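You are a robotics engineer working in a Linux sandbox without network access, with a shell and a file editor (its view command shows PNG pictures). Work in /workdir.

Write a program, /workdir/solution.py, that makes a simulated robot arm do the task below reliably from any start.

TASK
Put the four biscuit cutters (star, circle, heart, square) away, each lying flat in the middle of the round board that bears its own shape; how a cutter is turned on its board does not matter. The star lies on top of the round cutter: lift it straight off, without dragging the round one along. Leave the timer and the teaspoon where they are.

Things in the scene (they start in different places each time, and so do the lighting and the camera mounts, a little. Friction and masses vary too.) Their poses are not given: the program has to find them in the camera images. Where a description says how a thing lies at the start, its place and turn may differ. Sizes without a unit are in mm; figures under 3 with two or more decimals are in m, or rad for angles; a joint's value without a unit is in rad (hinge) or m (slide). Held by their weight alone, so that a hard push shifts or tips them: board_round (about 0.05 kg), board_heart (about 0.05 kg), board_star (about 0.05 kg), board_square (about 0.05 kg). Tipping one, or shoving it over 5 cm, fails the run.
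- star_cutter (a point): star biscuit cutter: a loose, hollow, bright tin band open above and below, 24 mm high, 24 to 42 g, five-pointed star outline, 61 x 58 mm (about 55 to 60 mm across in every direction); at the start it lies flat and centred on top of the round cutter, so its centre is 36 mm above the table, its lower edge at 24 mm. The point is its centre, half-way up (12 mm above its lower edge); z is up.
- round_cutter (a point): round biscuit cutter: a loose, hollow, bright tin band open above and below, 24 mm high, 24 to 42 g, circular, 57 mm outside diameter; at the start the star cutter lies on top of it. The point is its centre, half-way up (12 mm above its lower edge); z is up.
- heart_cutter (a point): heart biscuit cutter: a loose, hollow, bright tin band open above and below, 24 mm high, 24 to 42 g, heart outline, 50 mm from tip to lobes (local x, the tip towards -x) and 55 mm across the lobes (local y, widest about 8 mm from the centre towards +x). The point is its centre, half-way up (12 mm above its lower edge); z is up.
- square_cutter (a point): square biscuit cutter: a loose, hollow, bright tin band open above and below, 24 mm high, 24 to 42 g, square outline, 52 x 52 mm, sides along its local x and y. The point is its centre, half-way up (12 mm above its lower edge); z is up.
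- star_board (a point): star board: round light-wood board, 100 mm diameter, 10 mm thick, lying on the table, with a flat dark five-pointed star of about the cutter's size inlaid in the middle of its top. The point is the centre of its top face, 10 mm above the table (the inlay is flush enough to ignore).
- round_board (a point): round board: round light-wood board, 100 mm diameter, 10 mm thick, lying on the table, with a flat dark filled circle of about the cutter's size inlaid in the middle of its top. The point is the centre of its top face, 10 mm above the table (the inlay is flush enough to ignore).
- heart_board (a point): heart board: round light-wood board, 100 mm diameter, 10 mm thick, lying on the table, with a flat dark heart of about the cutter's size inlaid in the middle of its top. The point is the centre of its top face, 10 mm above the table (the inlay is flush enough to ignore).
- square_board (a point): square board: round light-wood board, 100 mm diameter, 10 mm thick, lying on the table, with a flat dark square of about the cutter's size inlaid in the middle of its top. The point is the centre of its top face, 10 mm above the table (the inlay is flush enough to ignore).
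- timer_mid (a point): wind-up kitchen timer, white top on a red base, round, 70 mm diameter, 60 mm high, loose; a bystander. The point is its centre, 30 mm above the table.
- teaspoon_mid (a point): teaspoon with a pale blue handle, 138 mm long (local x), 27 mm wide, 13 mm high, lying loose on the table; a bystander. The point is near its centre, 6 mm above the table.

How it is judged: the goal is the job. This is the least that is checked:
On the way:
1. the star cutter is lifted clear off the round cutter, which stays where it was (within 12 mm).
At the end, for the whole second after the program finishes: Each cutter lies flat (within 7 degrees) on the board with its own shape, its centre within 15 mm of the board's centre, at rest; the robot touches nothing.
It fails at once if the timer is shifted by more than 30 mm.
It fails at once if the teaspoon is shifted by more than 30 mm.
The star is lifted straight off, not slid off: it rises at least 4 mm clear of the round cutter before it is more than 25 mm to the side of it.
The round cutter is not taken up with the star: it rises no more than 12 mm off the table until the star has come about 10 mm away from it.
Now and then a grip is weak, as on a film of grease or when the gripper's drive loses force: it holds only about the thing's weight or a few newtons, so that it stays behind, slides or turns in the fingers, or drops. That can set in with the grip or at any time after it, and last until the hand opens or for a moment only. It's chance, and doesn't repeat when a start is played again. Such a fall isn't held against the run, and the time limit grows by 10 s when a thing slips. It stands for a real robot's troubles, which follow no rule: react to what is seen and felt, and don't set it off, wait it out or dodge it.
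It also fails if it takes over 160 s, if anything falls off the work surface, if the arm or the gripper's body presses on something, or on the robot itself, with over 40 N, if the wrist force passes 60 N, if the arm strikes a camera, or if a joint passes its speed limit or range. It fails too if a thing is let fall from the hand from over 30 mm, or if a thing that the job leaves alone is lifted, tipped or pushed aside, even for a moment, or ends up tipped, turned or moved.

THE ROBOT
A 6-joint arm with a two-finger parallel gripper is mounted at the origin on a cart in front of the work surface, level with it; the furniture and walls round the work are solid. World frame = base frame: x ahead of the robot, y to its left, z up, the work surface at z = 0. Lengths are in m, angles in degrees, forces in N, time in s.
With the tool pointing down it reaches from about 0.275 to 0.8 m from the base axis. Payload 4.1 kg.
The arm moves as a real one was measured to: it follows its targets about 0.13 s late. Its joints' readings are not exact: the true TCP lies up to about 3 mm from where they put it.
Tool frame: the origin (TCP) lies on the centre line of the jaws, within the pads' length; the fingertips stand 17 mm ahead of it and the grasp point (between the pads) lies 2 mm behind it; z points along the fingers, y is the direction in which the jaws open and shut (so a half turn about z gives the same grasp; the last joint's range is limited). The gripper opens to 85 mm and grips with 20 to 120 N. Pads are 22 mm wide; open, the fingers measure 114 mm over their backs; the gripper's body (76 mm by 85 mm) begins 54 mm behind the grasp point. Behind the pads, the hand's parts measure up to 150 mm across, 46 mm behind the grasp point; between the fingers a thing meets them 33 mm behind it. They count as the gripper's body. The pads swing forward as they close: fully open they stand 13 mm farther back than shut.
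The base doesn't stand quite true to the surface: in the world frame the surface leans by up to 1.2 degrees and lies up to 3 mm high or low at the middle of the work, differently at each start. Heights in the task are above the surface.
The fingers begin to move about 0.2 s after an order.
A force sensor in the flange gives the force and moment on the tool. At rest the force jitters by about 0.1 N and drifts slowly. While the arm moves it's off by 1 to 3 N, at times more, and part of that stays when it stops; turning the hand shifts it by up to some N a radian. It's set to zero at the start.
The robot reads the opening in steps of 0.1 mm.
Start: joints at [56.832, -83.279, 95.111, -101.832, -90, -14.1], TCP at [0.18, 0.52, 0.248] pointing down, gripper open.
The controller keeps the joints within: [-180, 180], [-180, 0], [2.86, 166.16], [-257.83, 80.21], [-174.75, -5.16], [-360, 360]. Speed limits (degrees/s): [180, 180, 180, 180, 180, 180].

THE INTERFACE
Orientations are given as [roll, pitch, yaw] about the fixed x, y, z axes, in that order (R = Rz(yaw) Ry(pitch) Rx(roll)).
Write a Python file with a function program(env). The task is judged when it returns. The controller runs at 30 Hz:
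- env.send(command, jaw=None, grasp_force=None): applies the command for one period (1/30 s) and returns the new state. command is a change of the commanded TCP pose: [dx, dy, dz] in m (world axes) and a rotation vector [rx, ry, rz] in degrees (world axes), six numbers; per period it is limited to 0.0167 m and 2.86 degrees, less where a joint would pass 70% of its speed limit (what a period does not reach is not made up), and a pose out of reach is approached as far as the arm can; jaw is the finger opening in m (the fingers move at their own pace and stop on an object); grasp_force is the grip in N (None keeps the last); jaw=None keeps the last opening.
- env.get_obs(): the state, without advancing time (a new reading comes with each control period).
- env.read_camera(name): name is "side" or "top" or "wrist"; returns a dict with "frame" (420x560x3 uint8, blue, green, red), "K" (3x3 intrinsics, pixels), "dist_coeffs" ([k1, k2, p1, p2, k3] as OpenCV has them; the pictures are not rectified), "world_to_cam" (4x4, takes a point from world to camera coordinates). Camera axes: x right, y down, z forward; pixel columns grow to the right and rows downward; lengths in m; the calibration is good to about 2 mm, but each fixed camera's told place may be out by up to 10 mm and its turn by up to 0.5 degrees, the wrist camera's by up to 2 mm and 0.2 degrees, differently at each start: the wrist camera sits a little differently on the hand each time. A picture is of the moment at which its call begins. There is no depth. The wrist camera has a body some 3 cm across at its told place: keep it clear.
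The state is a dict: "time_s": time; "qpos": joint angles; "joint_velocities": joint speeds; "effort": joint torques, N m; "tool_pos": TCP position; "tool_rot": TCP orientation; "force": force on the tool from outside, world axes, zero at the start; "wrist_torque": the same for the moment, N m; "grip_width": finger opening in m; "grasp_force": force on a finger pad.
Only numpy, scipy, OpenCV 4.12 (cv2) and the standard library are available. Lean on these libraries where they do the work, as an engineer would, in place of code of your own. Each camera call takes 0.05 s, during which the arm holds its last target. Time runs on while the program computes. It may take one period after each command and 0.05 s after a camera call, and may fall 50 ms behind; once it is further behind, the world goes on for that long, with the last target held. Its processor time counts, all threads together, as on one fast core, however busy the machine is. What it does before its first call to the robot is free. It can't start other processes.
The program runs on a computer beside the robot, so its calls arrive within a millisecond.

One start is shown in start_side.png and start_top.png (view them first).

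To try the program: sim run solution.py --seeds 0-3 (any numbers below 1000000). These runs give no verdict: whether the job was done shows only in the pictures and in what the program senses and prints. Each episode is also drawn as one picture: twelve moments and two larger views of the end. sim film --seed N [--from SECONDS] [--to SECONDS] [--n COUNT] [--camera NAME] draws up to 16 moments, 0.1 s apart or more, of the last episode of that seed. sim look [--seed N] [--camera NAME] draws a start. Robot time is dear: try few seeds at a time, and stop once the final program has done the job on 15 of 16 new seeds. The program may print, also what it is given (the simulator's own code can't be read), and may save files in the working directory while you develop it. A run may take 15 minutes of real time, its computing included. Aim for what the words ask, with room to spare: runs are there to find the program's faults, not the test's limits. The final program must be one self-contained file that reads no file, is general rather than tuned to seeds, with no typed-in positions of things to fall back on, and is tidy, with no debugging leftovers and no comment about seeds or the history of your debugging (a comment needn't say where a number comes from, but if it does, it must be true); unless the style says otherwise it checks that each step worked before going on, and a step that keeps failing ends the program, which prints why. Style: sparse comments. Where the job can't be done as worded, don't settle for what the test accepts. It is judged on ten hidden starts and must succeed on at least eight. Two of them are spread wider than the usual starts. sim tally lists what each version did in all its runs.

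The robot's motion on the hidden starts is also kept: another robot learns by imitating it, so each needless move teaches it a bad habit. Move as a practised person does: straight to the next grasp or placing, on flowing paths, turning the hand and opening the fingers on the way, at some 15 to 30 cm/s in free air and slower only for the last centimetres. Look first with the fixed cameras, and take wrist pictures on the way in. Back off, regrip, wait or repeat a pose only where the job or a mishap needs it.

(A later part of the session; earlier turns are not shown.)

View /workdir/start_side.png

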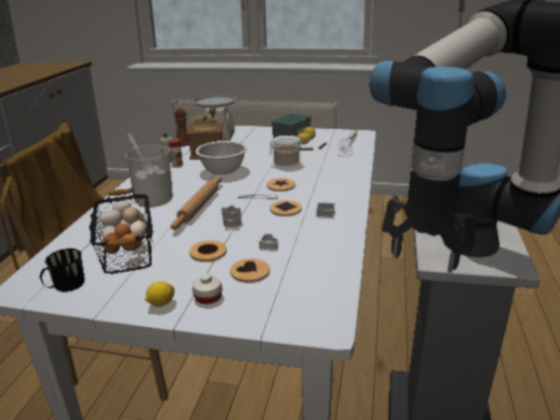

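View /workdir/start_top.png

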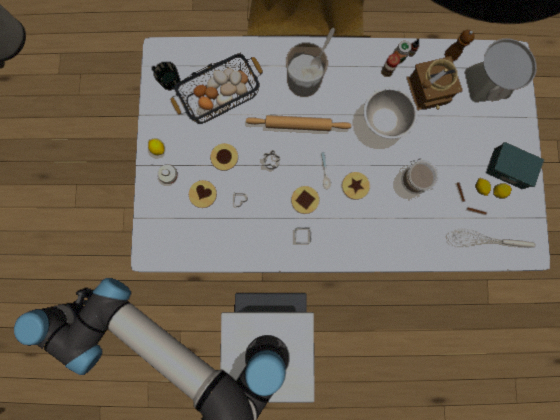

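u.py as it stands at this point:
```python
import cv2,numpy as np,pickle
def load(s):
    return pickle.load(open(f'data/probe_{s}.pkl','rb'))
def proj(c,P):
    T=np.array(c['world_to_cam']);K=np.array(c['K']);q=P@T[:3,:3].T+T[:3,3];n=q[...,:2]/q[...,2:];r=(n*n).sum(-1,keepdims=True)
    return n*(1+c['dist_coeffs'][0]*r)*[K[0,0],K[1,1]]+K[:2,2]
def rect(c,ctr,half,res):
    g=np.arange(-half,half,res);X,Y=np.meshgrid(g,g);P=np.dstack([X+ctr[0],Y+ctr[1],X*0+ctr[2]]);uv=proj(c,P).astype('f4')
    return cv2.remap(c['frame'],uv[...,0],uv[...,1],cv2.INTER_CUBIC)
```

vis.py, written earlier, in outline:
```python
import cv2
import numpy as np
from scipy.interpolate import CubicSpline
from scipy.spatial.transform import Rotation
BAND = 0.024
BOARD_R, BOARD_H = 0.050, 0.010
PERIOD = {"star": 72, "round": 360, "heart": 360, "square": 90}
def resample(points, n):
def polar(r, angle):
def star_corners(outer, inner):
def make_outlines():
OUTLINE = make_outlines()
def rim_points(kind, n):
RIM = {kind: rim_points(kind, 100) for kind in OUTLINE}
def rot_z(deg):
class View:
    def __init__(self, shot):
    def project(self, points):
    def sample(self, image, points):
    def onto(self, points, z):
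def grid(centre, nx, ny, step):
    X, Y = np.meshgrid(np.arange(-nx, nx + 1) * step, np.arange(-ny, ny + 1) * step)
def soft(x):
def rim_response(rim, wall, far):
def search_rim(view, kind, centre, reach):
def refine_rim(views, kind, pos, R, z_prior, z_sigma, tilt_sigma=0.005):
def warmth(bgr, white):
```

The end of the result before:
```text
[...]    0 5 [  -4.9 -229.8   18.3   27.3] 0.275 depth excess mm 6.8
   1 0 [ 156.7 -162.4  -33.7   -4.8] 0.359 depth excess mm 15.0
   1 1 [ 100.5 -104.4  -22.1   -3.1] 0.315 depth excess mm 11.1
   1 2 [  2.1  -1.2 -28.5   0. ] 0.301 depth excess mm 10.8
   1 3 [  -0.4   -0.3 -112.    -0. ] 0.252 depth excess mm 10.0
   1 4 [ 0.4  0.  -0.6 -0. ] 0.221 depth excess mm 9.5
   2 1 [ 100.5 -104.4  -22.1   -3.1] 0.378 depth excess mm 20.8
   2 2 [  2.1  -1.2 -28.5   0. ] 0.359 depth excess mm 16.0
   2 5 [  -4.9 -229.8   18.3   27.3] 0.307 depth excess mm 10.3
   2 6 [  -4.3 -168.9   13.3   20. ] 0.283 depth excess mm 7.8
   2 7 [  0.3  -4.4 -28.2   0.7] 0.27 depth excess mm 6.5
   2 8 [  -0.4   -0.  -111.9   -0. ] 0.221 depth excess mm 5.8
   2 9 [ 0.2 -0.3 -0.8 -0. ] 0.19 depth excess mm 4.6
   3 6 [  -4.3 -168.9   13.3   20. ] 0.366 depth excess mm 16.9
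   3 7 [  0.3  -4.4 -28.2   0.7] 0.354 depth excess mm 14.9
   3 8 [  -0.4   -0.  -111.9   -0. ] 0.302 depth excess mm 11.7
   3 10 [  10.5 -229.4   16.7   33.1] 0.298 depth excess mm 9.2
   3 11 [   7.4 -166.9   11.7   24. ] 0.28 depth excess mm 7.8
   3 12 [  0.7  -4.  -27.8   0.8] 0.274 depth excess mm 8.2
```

```bash
cd /workdir; for s in $(seq 24 59); do for c in top side; do p=$(sim look --seed $s --camera $c | awk '{print $2}'); mv $p data/look_${c}_$s.png; done; done
cat > align.py <<'E'
# approximate calibration for the look pictures, from the static clutter
from u import *; from vis import *
from scipy.optimize import least_squares
log,_=load(15);out={}
sift=cv2.SIFT_create(contrastThreshold=0.01)
def feat(im):
    g=cv2.resize(cv2.cvtColor(im,cv2.COLOR_BGR2GRAY),None,fx=2,fy=2,interpolation=cv2.INTER_CUBIC);k,d=sift.detectAndCompute(cv2.normalize(g,None,0,255,cv2.NORM_MINMAX),None);return np.array([p.pt for p in k])/2-0.25,d
for ref,name in ((log[0],'top'),(log[1],'side')):
  k0,d0=feat(ref['frame']);K=np.array(ref['K']);D=np.array(ref['dist_coeffs']);T=np.linalg.inv(ref['world_to_cam'])
  n=cv2.undistortPoints(k0[:,None],K,D)[:,0];d=np.c_[n,np.ones(len(n))]@T[:3,:3].T;P=T[:3,3]+d*((0.02-T[2,3])/d[:,2:])
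  ok=(P[:,0]>.26)&(P[:,0]<1.12)&(P[:,1]>-1.05)&(P[:,1]<.5);P=P[ok];d0=d0[ok];k0=k0[ok]
  for s in range(60):
    im=cv2.imread(f'data/look_{name}_{s}.png');k,dd=feat(im)
    m=[a for a,b in cv2.BFMatcher().knnMatch(d0,dd,k=2) if a.distance<0.85*b.distance and np.linalg.norm(k0[a.queryIdx]-k[a.trainIdx])<45]
    A=P[[a.queryIdx for a in m]];U=k[[a.trainIdx for a in m]]
    _,inl=cv2.estimateAffinePartial2D(k0[[a.queryIdx for a in m]],U,ransacReprojThreshold=3);inl=inl.ravel()>0
    def mk(x):
      W=T.copy();W[:3,:3]=Rotation.from_rotvec(x[:3]).as_matrix()@T[:3,:3];W[:3,3]+=x[3:];return dict(K=K,dist_coeffs=D,world_to_cam=np.linalg.inv(W),frame=im)
    r=least_squares(lambda x:np.r_[(proj(mk(x),A[inl])-U[inl]).ravel(),x[3:]/0.01],np.zeros(6),loss='soft_l1')
    out[s,name]=mk(r.x)
    if inl.sum()<20: print(s,name,inl.sum())
pickle.dump(out,open('data/looks.pkl','wb'))
E
python3 align.py; python3 -c "
from u import *; from vis import *
L=pickle.load(open('data/looks.pkl','rb'))
ims=[]
for s in range(24,60):
  v=View(L[s,'top']);ims.append(np.rot90(v.sample(v.bgr,grid(np.array([.53,-.05,.01]),120,230,.0025)).astype('u1').transpose(1,0,2),2))
cv2.imwrite('pics/m.png',np.vstack([np.hstack(ims[i:i+4]) for i in range(0,36,4)]))
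"
```

View /workdir/pics/m.png

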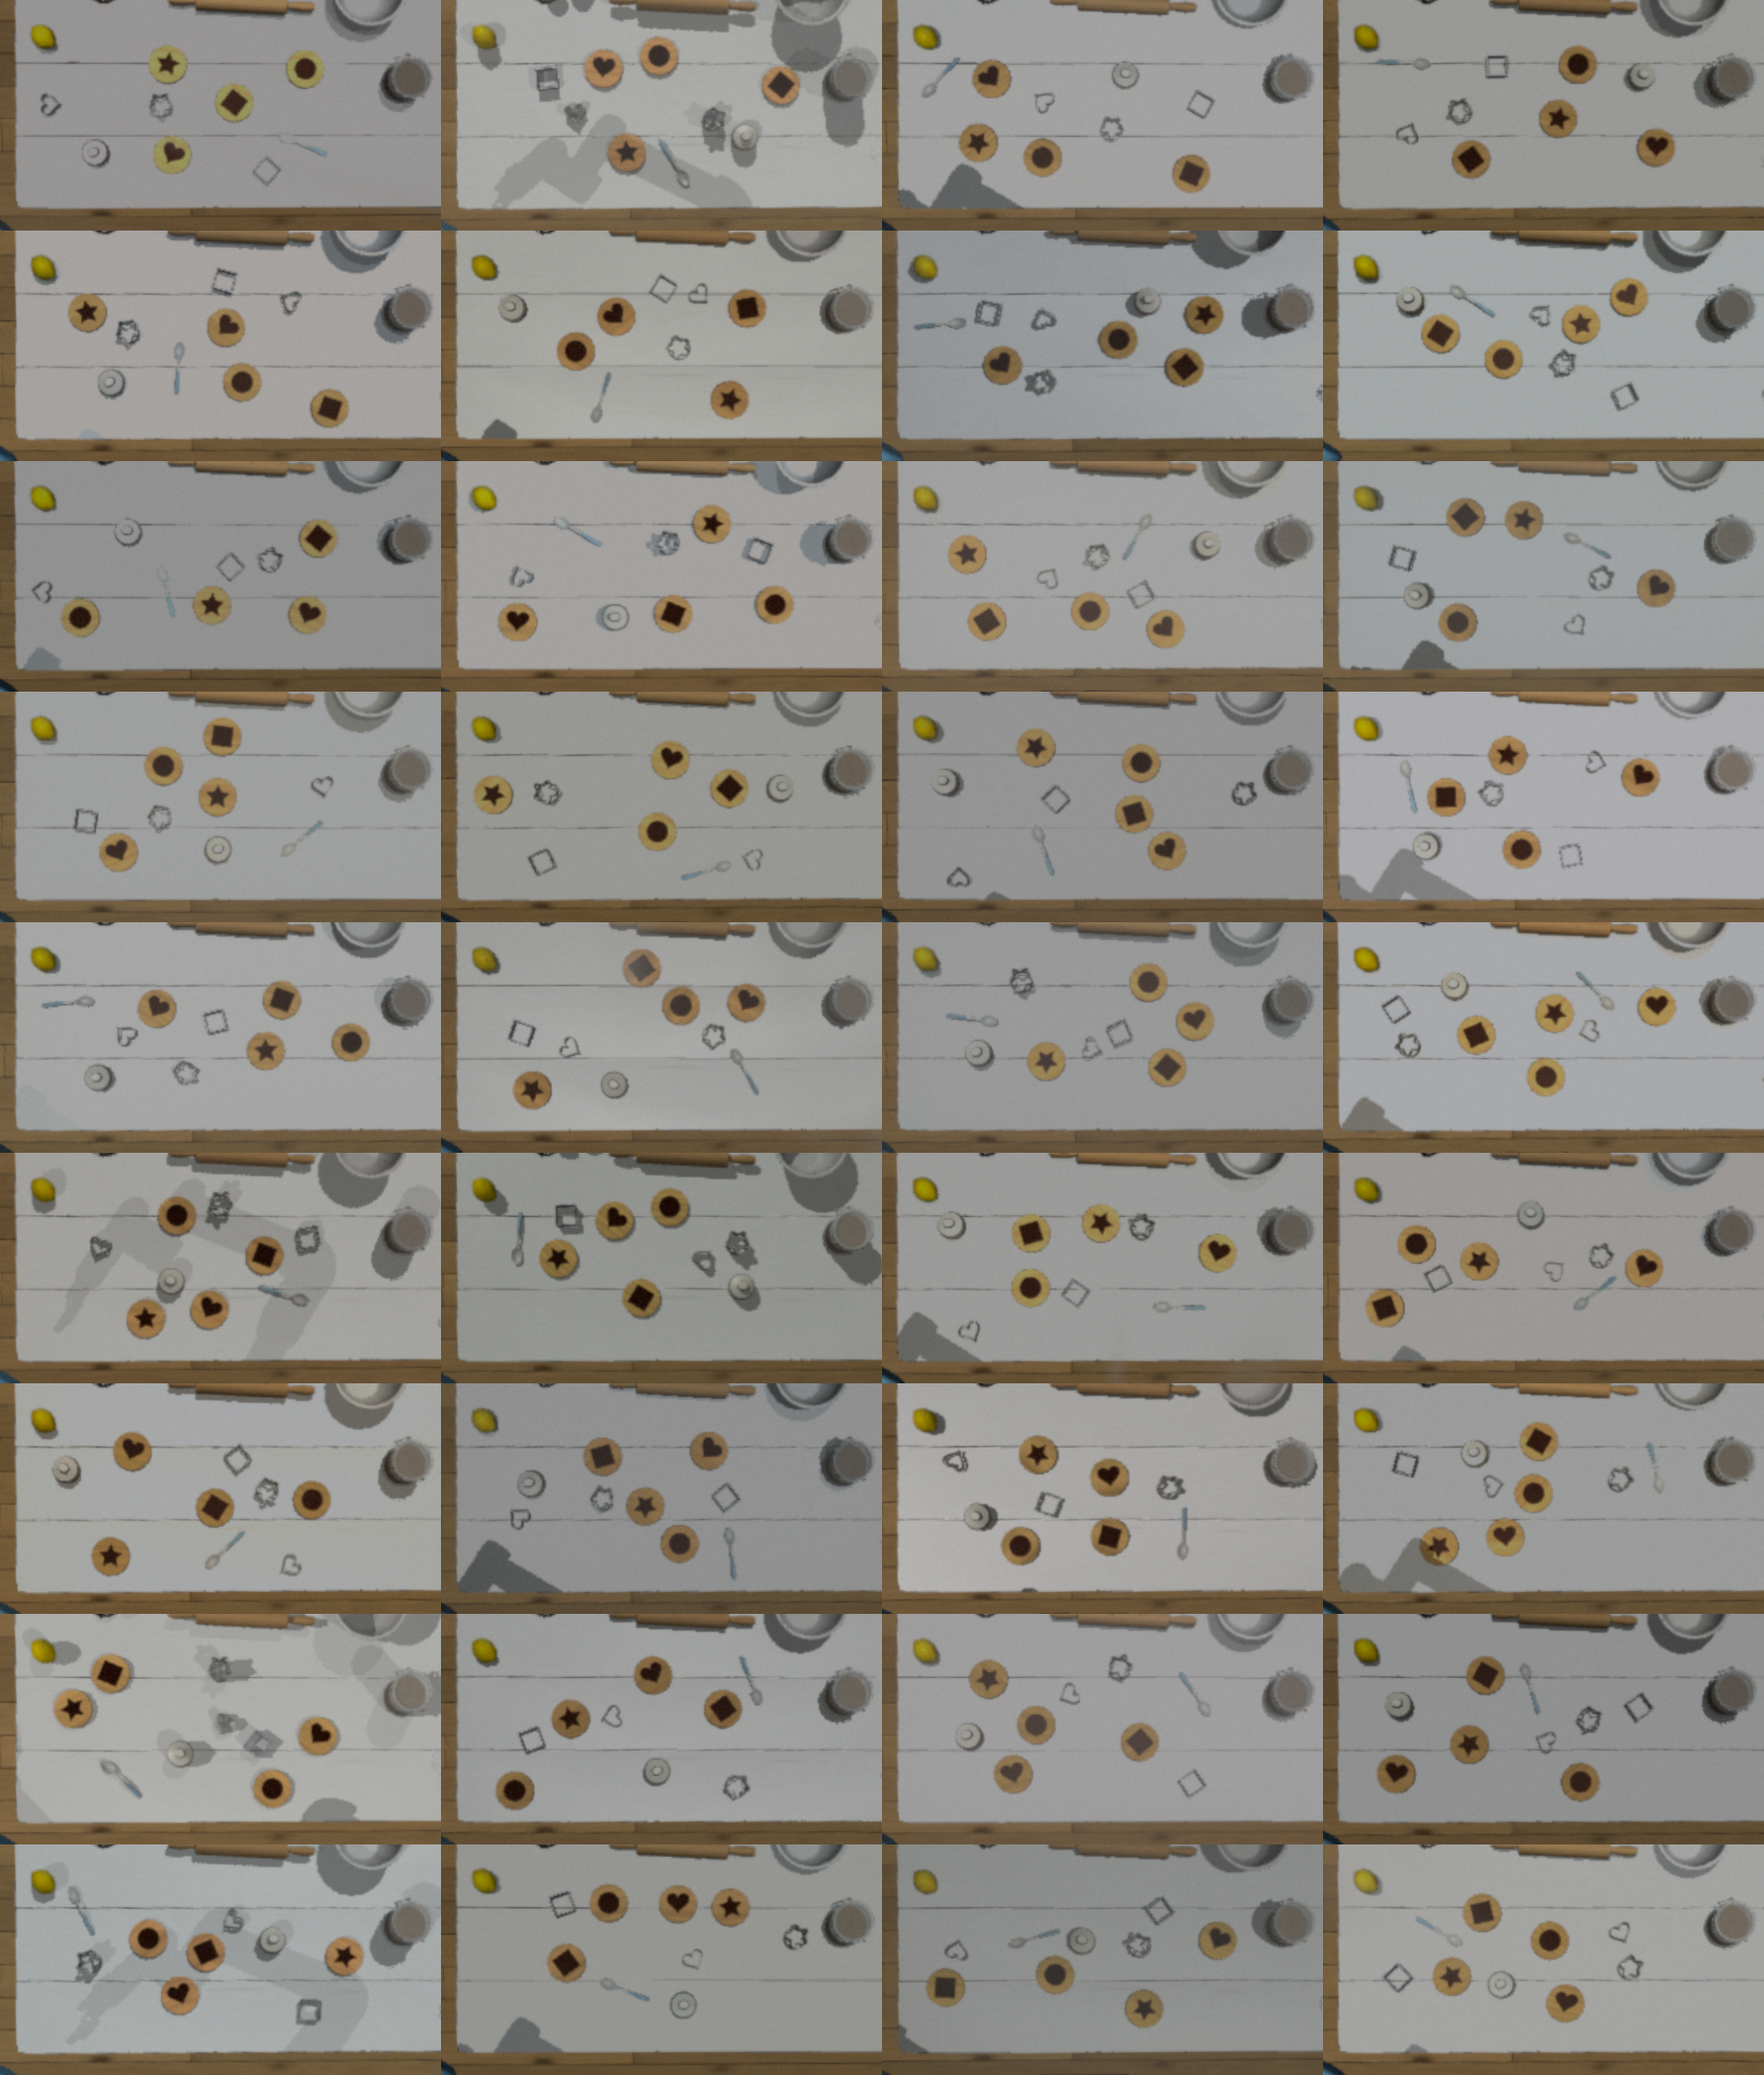

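```bash
cd /workdir; cat > survey.py <<'E'
from vis import *
from scipy.optimize import linear_sum_assignment

KINDS = list(OUTLINE)
TIMER_R, TIMER_H = 0.035, 0.060
CELL = 0.0025
FLOOR = grid(np.array([0.55, 0.0, BOARD_H]), 130, 270, CELL)


def disc(radius):
    n = 2 * int(radius / CELL) + 1
    return cv2.getStructuringElement(cv2.MORPH_ELLIPSE, (n, n))


def away_from(point, radius):
    return np.hypot(FLOOR[..., 0] - point[0], FLOOR[..., 1] - point[1]) > radius


def peak(score):
    j, i = np.unravel_index(np.argmax(score), score.shape)
    return FLOOR[j, i].copy()


def stencil(outline, yaw, half, thickness):
    canvas = np.zeros((4 * (2 * half + 1),) * 2, np.uint8)
    corners = np.rint(outline @ rot_z(yaw)[:2, :2].T / CELL * 4 + 4 * half + 1.5).astype(np.int32)
    cv2.drawContours(canvas, [corners], 0, 255, thickness)
    return cv2.resize(canvas, (2 * half + 1,) * 2, interpolation=cv2.INTER_AREA).astype(np.float32) / 255


def stencils(outlines, half, thickness):
    return {kind: [(yaw, cv2.GaussianBlur(stencil(outline, yaw, half, thickness), (0, 0), 0.8))
                   for yaw in range(0, 1 if kind == "round" else PERIOD[kind], 9)] for kind, outline in outlines.items()}


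INLAYS = stencils({**OUTLINE, "star": star_corners(0.032, 0.015)}, 14, cv2.FILLED)
BANDS = stencils(OUTLINE, 16, 6)
BANDS["star"] = [(yaw, np.maximum(band, BANDS["round"][0][1])) for yaw, band in BANDS["star"]]


def best_stencil(patch, turns):
    return max((cv2.matchTemplate(patch, band, cv2.TM_CCOEFF_NORMED).max(), yaw) for yaw, band in turns)


def find_boards(top, wood, table):
    r = np.linalg.norm(grid(np.zeros(3), 25, 25, CELL), axis=2)
    ring, around = (r > 0.037) & (r < 0.048), (r > 0.054) & (r < 0.062)
    score = cv2.filter2D(wood, -1, ring / ring.sum() - around / around.sum()) * table
    places, fits = [], []
    for _ in KINDS:
        if score.max() < 0.5:
            raise RuntimeError("cannot see all four boards")
        place = peak(cv2.blur(score, (3, 3)))
        score *= away_from(place, 0.08)
        patch = -top.sample(top.log, grid(place, 16, 16, CELL))
        patch[r[9:-9, 9:-9] > 0.044] = np.median(patch[ring[9:-9, 9:-9]])
        places.append(place)
        fits.append([best_stencil(patch, INLAYS[kind])[0] for kind in KINDS])
    return {KINDS[k]: places[i] for i, k in zip(*linear_sum_assignment(fits, maximize=True))}, fits


def find_timer(top, side, shift, boards, table):
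    b, g, r = cv2.split(side.bgr)
    red = np.clip((r - g - 1.5 * np.abs(g - b)) / (r + g + 40), 0, 0.15)
    for place in boards.values():
        inlay = side.project(place + shift + np.pad(polar(0.034, np.arange(12) * np.pi / 6), ((0, 0), (0, 1))))
        cv2.fillConvexPoly(red, np.rint(inlay).astype(np.int32), 0)
    facing = np.arctan2(*(side.eye - FLOOR.mean((0, 1)))[1::-1])
    flat = side.sample(red, FLOOR + shift)
    front = polar(TIMER_R, facing + np.linspace(-1.3, 1.3, 20))
    kernel = np.zeros((41, 41), np.float32)
    cv2.polylines(kernel, [np.rint(front / CELL + 20).astype(np.int32)], False, 1, 7)
    place = peak(cv2.filter2D(flat, -1, kernel) * table)
    near = grid(place + [0, 0, 0.02], 8, 8, 0.002).reshape(-1, 1, 3)
    out = np.pad(polar(1.0, np.arange(32) * np.pi / 16), ((0, 0), (0, 1)))
    edge = np.abs(soft(top.sample(top.log, near + 0.038 * out) - top.sample(top.log, near + 0.031 * out))).mean(1)
    return near[np.argmax(edge), 0]


def find_spoon(flat, dark, free):
    blue = (flat[..., 0] + flat[..., 1] - 2 * flat[..., 2]) / flat.sum(2)
    blue = np.clip(blue, 0, None) * free
    bar = np.array([[1, 1], [-1, 1], [-1, -1], [1, -1]])
    best = []
    for yaw in range(0, 180, 12):
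        handle, wide = stencil(bar * [0.028, 0.004], yaw, 14, cv2.FILLED), stencil(bar * [0.028, 0.014], yaw, 14, cv2.FILLED)
        score = cv2.filter2D(blue.astype(np.float32), -1, handle / handle.sum() - wide / wide.sum())
        best.append((score.max(), yaw, peak(score)))
    _, yaw, handle = max(best, key=lambda b: b[0])
    ways = np.pad(polar(1.0, np.radians(yaw + np.r_[-12:13:3, 168:193:3])), ((0, 0), (0, 1)))
    line = handle + ways[:, None] * np.linspace(-0.025, 0.1, 30)[:, None]
    seen = cv2.remap(np.minimum(dark, 0.15), ((line - FLOOR[0, 0])[..., :2] / CELL).astype(np.float32), None, cv2.INTER_LINEAR)
    return handle + ways[np.argmax(seen.mean(1))] * np.linspace(-0.025, 0.095, 9)[:, None]


def survey(top, side):
    flat = top.sample(top.bgr, FLOOR)
    pale = ((np.abs(warmth(flat, np.full(3, 150.0))) < 0.09) & (flat.mean(2) > 0.3 * np.percentile(flat, 80))).astype(np.uint8)
    outline = max(cv2.findContours(cv2.morphologyEx(pale, cv2.MORPH_OPEN, disc(0.01)), cv2.RETR_EXTERNAL, cv2.CHAIN_APPROX_SIMPLE)[0], key=cv2.contourArea)
    table = cv2.erode(cv2.fillConvexPoly(0 * pale, cv2.convexHull(outline), 1), disc(0.01)) > 0
    white = np.median(flat[table], 0)
    area = table & ~away_from([0, 0], 0.79)
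    wood = (warmth(flat, white) > 0.1).astype(np.float32)
    boards, fits = find_boards(top, wood, area)

    side_flat = side.sample(side.bgr, FLOOR)
    side_wood = (warmth(side_flat, np.median(side_flat[area], 0)) > 0.1).astype(np.float32)
    off_boards = np.all([away_from(place, BOARD_R) for place in boards.values()], 0)
    i, j = cv2.minMaxLoc(cv2.matchTemplate(np.pad(side_wood * table, 20), (~off_boards).astype(np.float32), cv2.TM_CCORR))[3]
    shift = np.array([i - 20, j - 20, 0]) * CELL
    timer = find_timer(top, side, shift, boards, area)

    free = table & away_from(timer, TIMER_R + 0.008) & (cv2.dilate(cv2.morphologyEx(wood, cv2.MORPH_OPEN, disc(0.005)), disc(0.008)) == 0)
    free &= np.all([away_from(place, BOARD_R + 0.005) for place in boards.values()], 0)
    dark = cv2.morphologyEx(top.sample(top.log, FLOOR), cv2.MORPH_BLACKHAT, disc(0.02)) * free
    spoon = find_spoon(flat / white, dark, free & area)
    for point in spoon:
        dark *= away_from(point, 0.018)

    ring = grid(np.zeros(3), 14, 14, CELL)
    r, angle = np.linalg.norm(ring, axis=2), np.arctan2(ring[..., 1], ring[..., 0])
    sectors = [(r > 0.010) & (r < 0.034) & (np.cos(angle - a) > 0.8) for a in np.arange(6) * np.pi / 3]
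    evidence = soft(np.maximum(dark - 0.025, 0))
    around = np.mean([np.log(cv2.filter2D(evidence, -1, s / s.sum()) + 0.005) for s in sectors], 0)
    side_dark = soft(cv2.morphologyEx(side.log, cv2.MORPH_BLACKHAT, np.ones((45, 45))))
    standing = cv2.blur(side.sample(side_dark, FLOOR + shift + [0, 0, 0.008]), (17, 17))
    score = np.exp(around) * (standing + 0.1) * (area & free)
    spots = []
    for _ in range(6):
        spots.append((score.max(), peak(score)))
        score *= away_from(spots[-1][1], 0.06)
    kinds = ["star", "heart", "square"]
    patches = [cv2.getRectSubPix(dark, (41, 41), tuple((place - FLOOR[0, 0])[:2] / CELL)) for _, place in spots[:3]]
    m = np.array([[best_stencil(patch, BANDS[kind]) for kind in kinds] for patch in patches])
    guess = {kinds[k]: (spots[i][1], m[i, k, 1], m[i, k, 0]) for i, k in zip(*linear_sum_assignment(m[..., 0], maximize=True))}
    return boards, timer, spoon, spots, guess, fits, shift
E
cat > t5.py <<'E'
from survey import *; import pickle,time,sys
L=pickle.load(open('data/looks.pkl','rb'));ims=[]
for s in range(60):
  t=time.time();v=View(L[s,'top']);boards,timer,spoon,spots,guess,fits,shift=survey(v,View(L[s,'side']));t=time.time()-t
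  f=np.sort(np.array(fits),1)
  print(s,round(t,2),np.round([a*100 for a,_ in spots],1),'board margin',(f[:,-1]-f[:,-2]).min().round(2),shift[:2])
  im=np.ascontiguousarray(np.rot90(v.sample(v.bgr,grid(np.array([.53,-.05,.01]),100,230,.0025)).astype('u1').transpose(1,0,2),2))
  px=lambda p:(int(round(230-(p[1]+.05)/.0025)),int(round(100-(p[0]-.53)/.0025)))
  for k,p in boards.items(): cv2.putText(im,k[:2],np.add(px(p),(10,-15)).tolist(),0,.45,(255,0,0))
  cv2.circle(im,px(timer),15,(0,0,255));cv2.line(im,px(spoon[0]),px(spoon[-1]),(0,160,0))
  for k,(p,y,q) in guess.items(): cv2.putText(im,k[:2],np.add(px(p),(10,-15)).tolist(),0,.45,(200,0,200));cv2.line(im,px(p),px(p+rot_z(y)[:,0]*.03),(200,0,200))
  cv2.putText(im,str(s),(15,190),0,.5,(0,0,0));ims.append(im)
for k in (0,1): cv2.imwrite(f'pics/s{k}.png',np.vstack([np.hstack((ims+ims[:4])[i:i+4]) for i in range(32*k,32*k+32,4)]))
E
python3 t5.py
```

View /workdir/pics/s0.png

View /workdir/pics/s1.png

```text
0 0.39 [55.  37.9 35.6 34.6 24.7  8.8] board margin 0.05 [-0.0025  0.0125]
1 0.37 [65.2 41.  37.1 31.  24.5  7.1] board margin 0.06 [-0.005  0.015]
2 0.37 [65.4 42.3 41.  32.2 25.5 14.2] board margin 0.05 [-0.005   0.0125]
3 0.37 [60.2 41.9 41.  36.9 27.1 13.3] board margin 0.06 [-0.0025  0.0075]
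4 0.38 [53.4 37.2 35.1 22.2 13.9  9.8] board margin 0.05 [-0.005  0.02 ]
5 0.37 [53.6 43.3 30.4 24.7 19.3 13.1] board margin 0.05 [-0.0075  0.015 ]
6 0.37 [42.5 35.9 32.9 25.8 11.4  4.7] board margin 0.06 [-0.0025  0.0125]
7 0.38 [54.6 43.  31.  27.2 22.4  7.5] board margin 0.05 [-0.005  0.02 ]
8 0.39 [55.4 35.5 28.  18.6  4.5  4.2] board margin 0.06 [-0.0075  0.0125]
9 0.38 [61.4 39.  36.8 34.7 18.5 10.1] board margin 0.06 [-0.005  0.02 ]
10 0.38 [44.1 39.6 31.5 25.8 21.9 11.2] board margin 0.06 [-0.005   0.0075]
11 0.39 [59.1 51.1 46.3 33.7 18.8  8.2] board margin 0.05 [0. 0.]
12 0.38 [51.3 39.4 37.6 32.6 23.8  9.2] board margin 0.06 [-0.005   0.0125]
13 0.37 [47.9 40.7 39.1 36.5 25.2  6.8] board margin 0.06 [-0.005   0.0175]
14 0.37 [57.9 47.  39.1 35.8 30.4  6.1] board margin 0.05 [-0.01    0.0125]
15 0.37 [44.4 37.8 33.3 27.2 17.9  5.2] board margin 0.06 [-0.0075  0.015 ]
16 0.35 [54.1 47.5 40.9 31.2 19.   6.8] board margin 0.06 [-0.0075  0.0175]
17 0.36 [58.  39.2 35.5 34.5 24.4 11.6] board margin 0.06 [-0.005  0.02 ]
18 0.35 [53.2 37.8 37.2 35.5 23.3  6.8] board margin 0.05 [-0.0075  0.025 ]
19 0.36 [60.6 41.5 32.4 27.5 24.1  9.1] board margin 0.06 [-0.005  0.005]
20 0.37 [59.3 54.1 53.7 24.3 22.4  7.3] board margin 0.05 [-0.005  0.02 ]
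21 0.38 [59.5 47.2 43.9 33.5 25.7  5.3] board margin 0.07 [-0.005  0.   ]
22 0.37 [43.7 35.9 35.2 23.5 20.   5.2] board margin 0.06 [-0.0075  0.0125]
23 0.39 [56.8 54.5 42.5 31.  20.1 15.8] board margin 0.05 [-0.005   0.0175]
24 0.38 [49.8 40.1 38.4 31.  21.6  5.6] board margin 0.06 [-0.0075  0.015 ]
25 0.38 [57.8 46.6 37.2 32.2 21.2 20.1] board margin 0.05 [-0.005  0.02 ]
26 0.37 [50.6 38.4 34.  29.3 24.   5.4] board margin 0.06 [-0.005   0.0125]
27 0.38 [62.9 46.2 37.7 30.5 28.1 17.6] board margin 0.05 [-0.0075  0.0225]
28 0.38 [62.8 43.4 41.7 38.6 22.9  5.3] board margin 0.06 [-0.005  0.02 ]
29 0.38 [45.8 38.7 38.3 34.5 24.6  6.8] board margin 0.04 [-0.0075  0.0125]
30 0.39 [66.5 53.1 48.  32.6 27.2 10.5] board margin 0.05 [-0.0025  0.02  ]
31 0.4 [62.6 44.7 43.8 40.7 26.5  6.7] board margin 0.06 [-0.005   0.0125]
32 0.39 [50.1 41.5 32.9 32.7 16.5  3.8] board margin 0.05 [-0.0075  0.0175]
33 0.39 [56.1 53.4 34.7 34.5 19.6  6.4] board margin 0.05 [-0.0075  0.02  ]
34 0.38 [51.4 35.2 33.7 25.7 22.6  5.6] board margin 0.06 [-0.005   0.0125]
35 0.38 [51.2 37.1 32.1 28.8 26.   5. ] board margin 0.06 [-0.0075  0.0125]
36 0.39 [48.4 39.  38.8 29.9 21.5  5.3] board margin 0.06 [-0.0075  0.015 ]
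37 0.4 [55.8 36.4 36.1 26.2 20.1  5.5] board margin 0.04 [-0.0075  0.0175]
38 0.4 [61.4 36.7 35.7 34.  21.7  4.7] board margin 0.06 [-0.0075  0.02  ]
39 0.38 [50.8 31.6 30.9 30.3 17.3  3.9] board margin 0.06 [-0.0075  0.0175]
40 0.37 [53.7 38.2 35.7 34.6 28.5  6.6] board margin 0.06 [-0.0075  0.025 ]
41 0.37 [52.  33.9 33.  32.7 20.3  4.9] board margin 0.06 [-0.0075  0.0175]
42 0.37 [60.7 41.1 35.4 30.  18.1  6.1] board margin 0.06 [-0.01    0.0225]
43 0.37 [55.1 36.2 30.5 22.4 11.1  6.7] board margin 0.06 [-0.0075  0.02  ]
44 0.38 [67.4 61.2 53.8 34.4 20.4  9.2] board margin 0.06 [-0.005  0.02 ]
45 0.37 [65.9 60.5 49.  35.4 26.   8.6] board margin 0.04 [-0.0075  0.015 ]
46 0.37 [63.5 42.2 38.  31.5 20.9  4.7] board margin 0.06 [-0.005  0.01 ]
47 0.37 [50.3 36.5 36.1 23.9 22.3  3.3] board margin 0.06 [-0.0075  0.0075]
48 0.36 [63.6 52.6 38.3 22.4 12.8  6.6] board margin 0.05 [-0.0025  0.015 ]
49 0.37 [52.6 40.6 38.8 38.1 27.2 12.6] board margin 0.06 [-0.0075  0.015 ]
50 0.38 [67.3 46.3 42.4 33.3 21.   6.8] board margin 0.06 [-0.005  0.015]
51 0.37 [54.8 39.3 36.9 31.6 19.4  3.5] board margin 0.05 [-0.005  0.01 ]
52 0.38 [45.2 44.9 30.5 28.  11.2  8.8] board margin 0.05 [-0.005  0.015]
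53 0.38 [56.9 39.1 32.8 31.6 28.6 15.7] board margin 0.05 [-0.005  0.015]
54 0.38 [54.4 34.2 33.5 27.2 17.9  7. ] board margin 0.06 [-0.0025  0.01  ]
55 0.41 [60.7 45.7 40.  34.1 26.  14.4] board margin 0.06 [-0.005   0.0125]
56 0.37 [61.1 54.5 43.3 30.8 18.1  7.6] board margin 0.04 [-0.0075  0.015 ]
57 0.38 [58.3 43.  35.1 23.3 23.2  5. ] board margin 0.06 [-0.0075  0.0175]
58 0.38 [57.8 48.2 31.8 26.3 24.2  6.7] board margin 0.06 [-0.0075  0.015 ]
59 0.39 [50.7 38.7 37.3 30.7 20.9  3.7] board margin 0.06 [-0.0075  0.0175]
```

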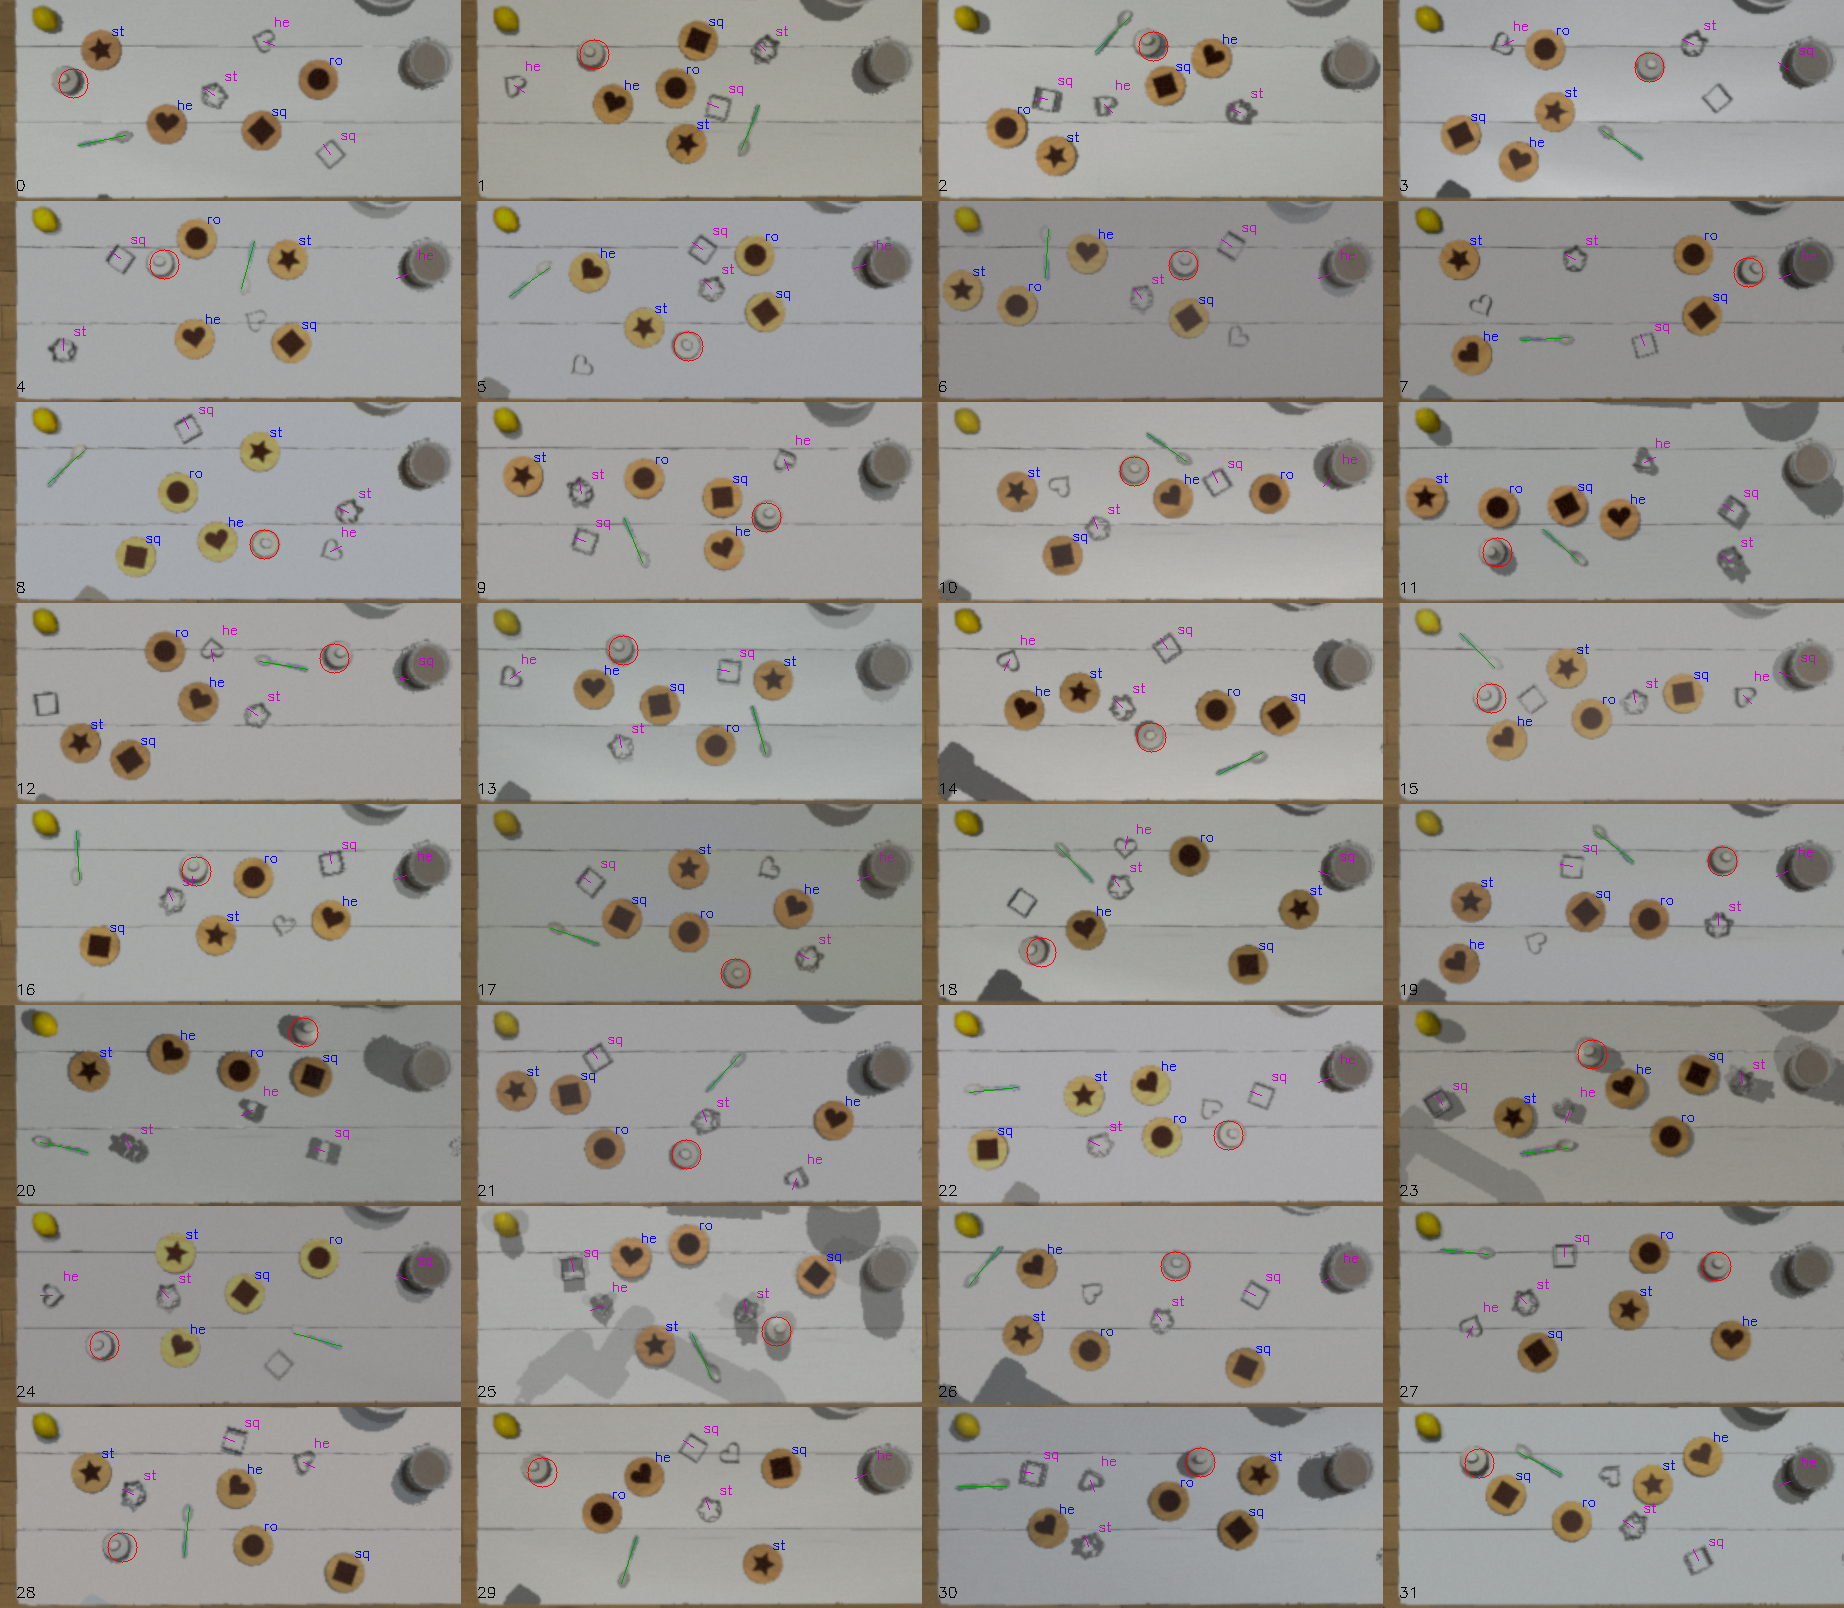

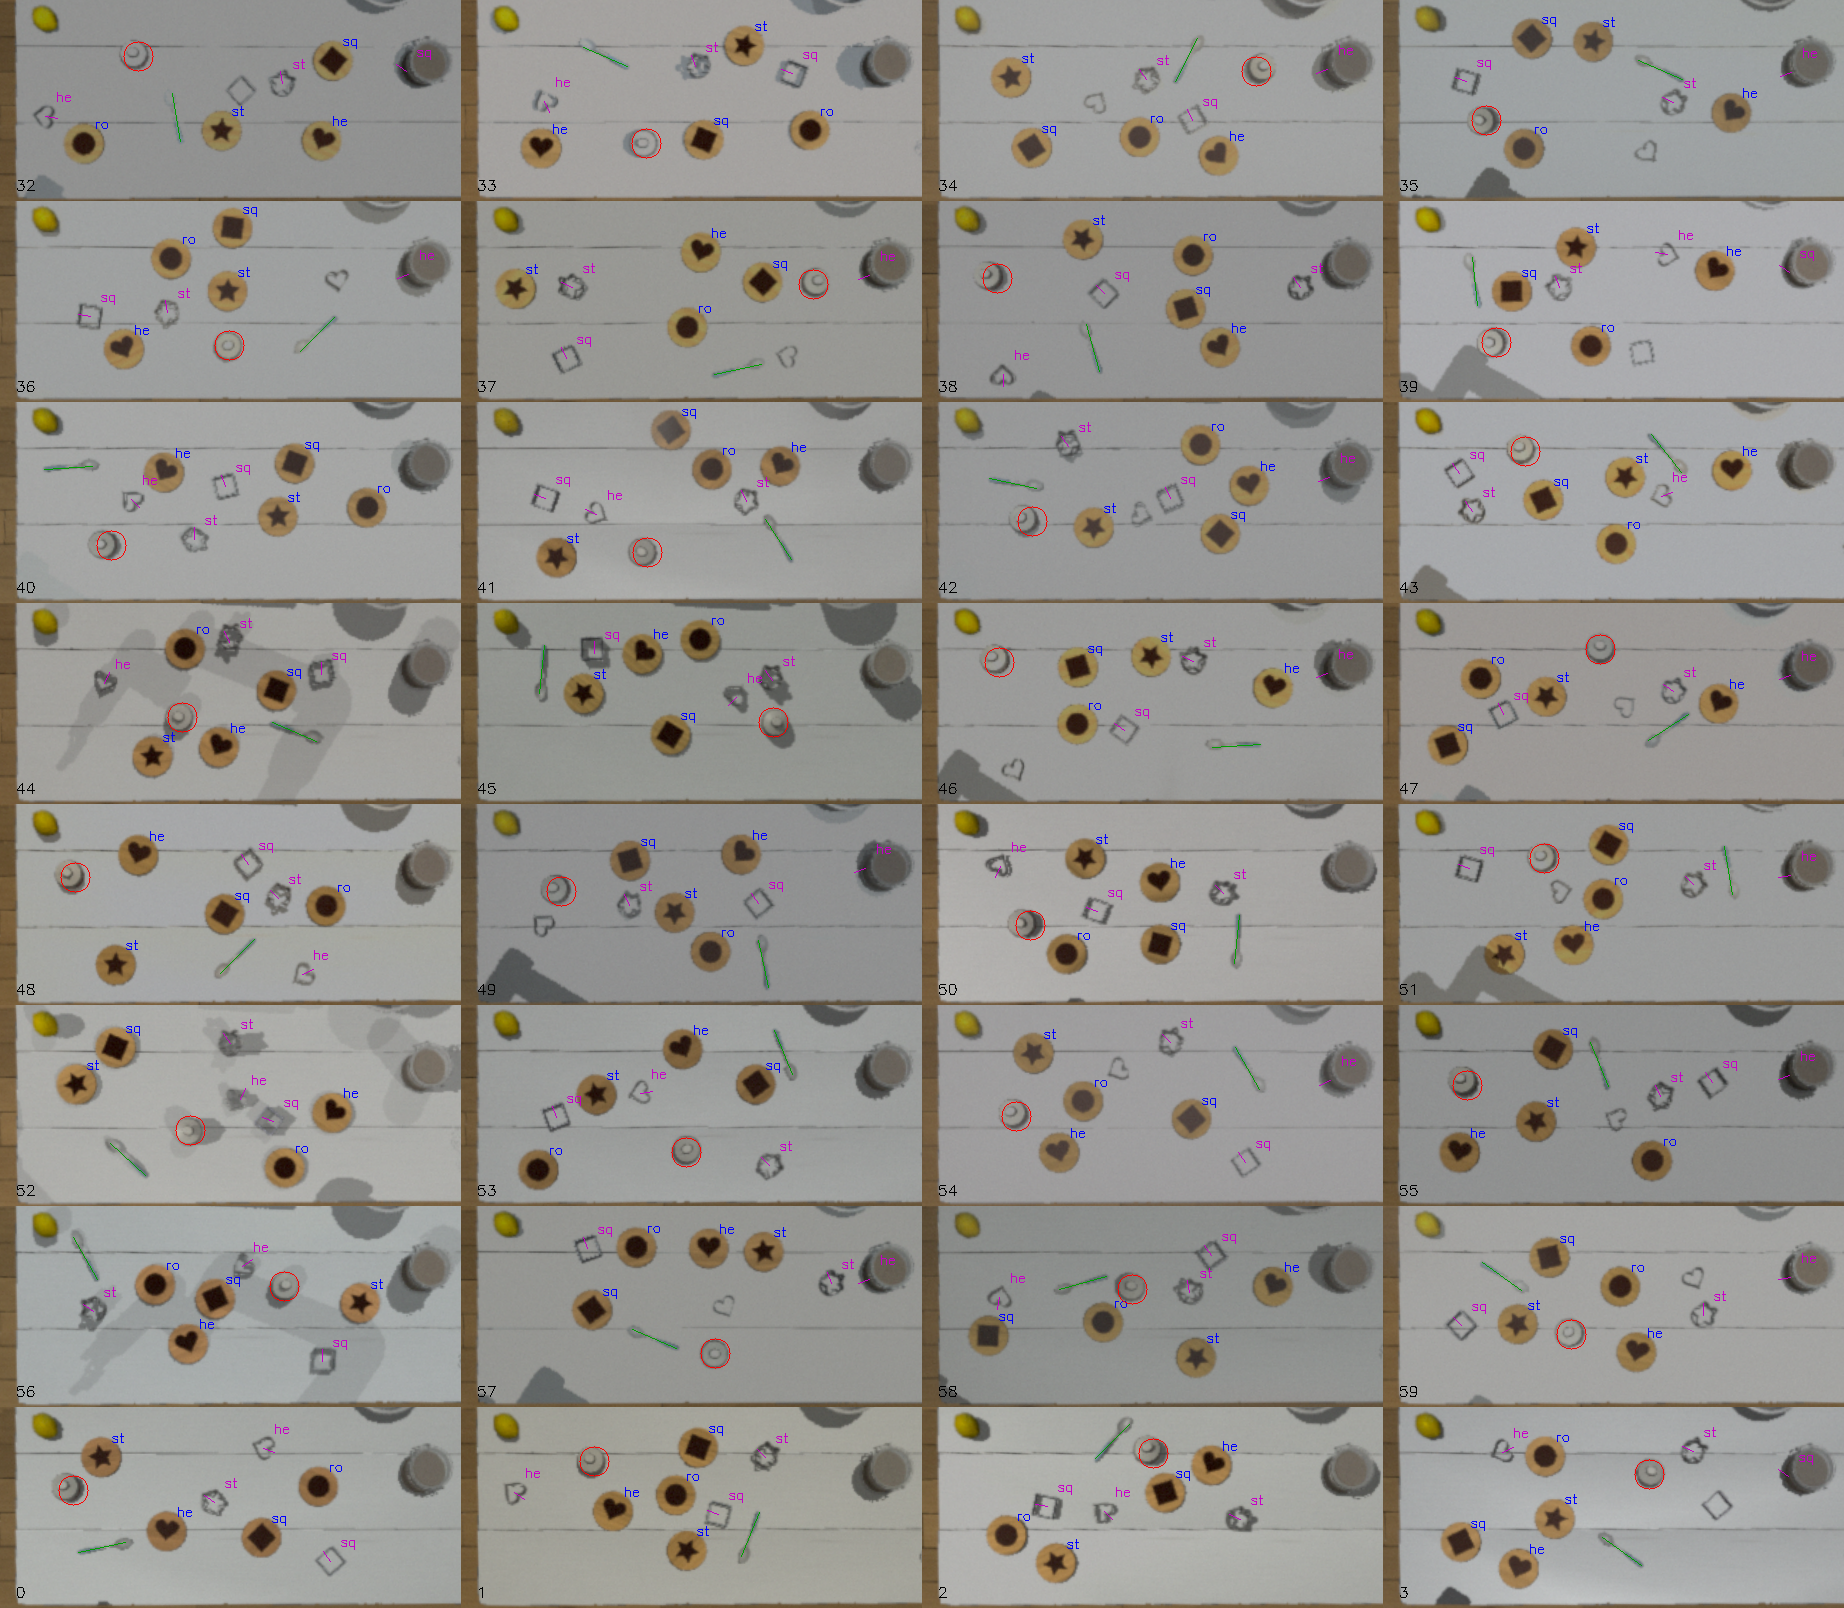

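```bash
cd /workdir; cat > t6.py <<'E'
from survey import *; import pickle
L=pickle.load(open('data/looks.pkl','rb'));ims=[]
for s in (3,7,20,23,25,33,44,49,51,52,56,57):
  v=View(L[s,'top']);sd=View(L[s,'side']);G=grid(np.array([.55,-.05,.05]),110,230,.0025)
  f=v.sample(v.bgr,G);white=np.median(f.reshape(-1,3),0);f=cv2.GaussianBlur(f,(0,0),2)
  g=sd.sample(sd.bgr,G-[0,0,.01]);w2=np.median(g.reshape(-1,3),0);g=cv2.GaussianBlur(g,(0,0),2)
  im=np.dstack([255*np.clip(1-f.mean(2)/white.mean(),0,1),np.clip(warmth(g,w2)*2500,0,255),np.clip(warmth(f,white)*2500,0,255)]).astype('u1')
  ims.append(np.rot90(im.transpose(1,0,2),2));print(s,warmth(f,white)[110-195,110+25].round(3) if 0 else warmth(f,white)[230-190,135].round(3),warmth(g,w2)[230-190,135].round(3))
cv2.imwrite('pics/m.png',np.vstack([np.hstack(ims[i:i+3]) for i in range(0,12,3)]))
E
python3 t6.py
```

View /workdir/pics/m.png

```text
3 0.059 0.065
7 0.059 0.043
20 0.058 0.071
23 0.061 0.037
25 0.041 0.047
33 0.073 0.028
44 0.059 0.055
49 0.044 0.029
51 0.089 0.094
52 0.068 0.05
56 0.093 0.062
57 0.082 0.076
```

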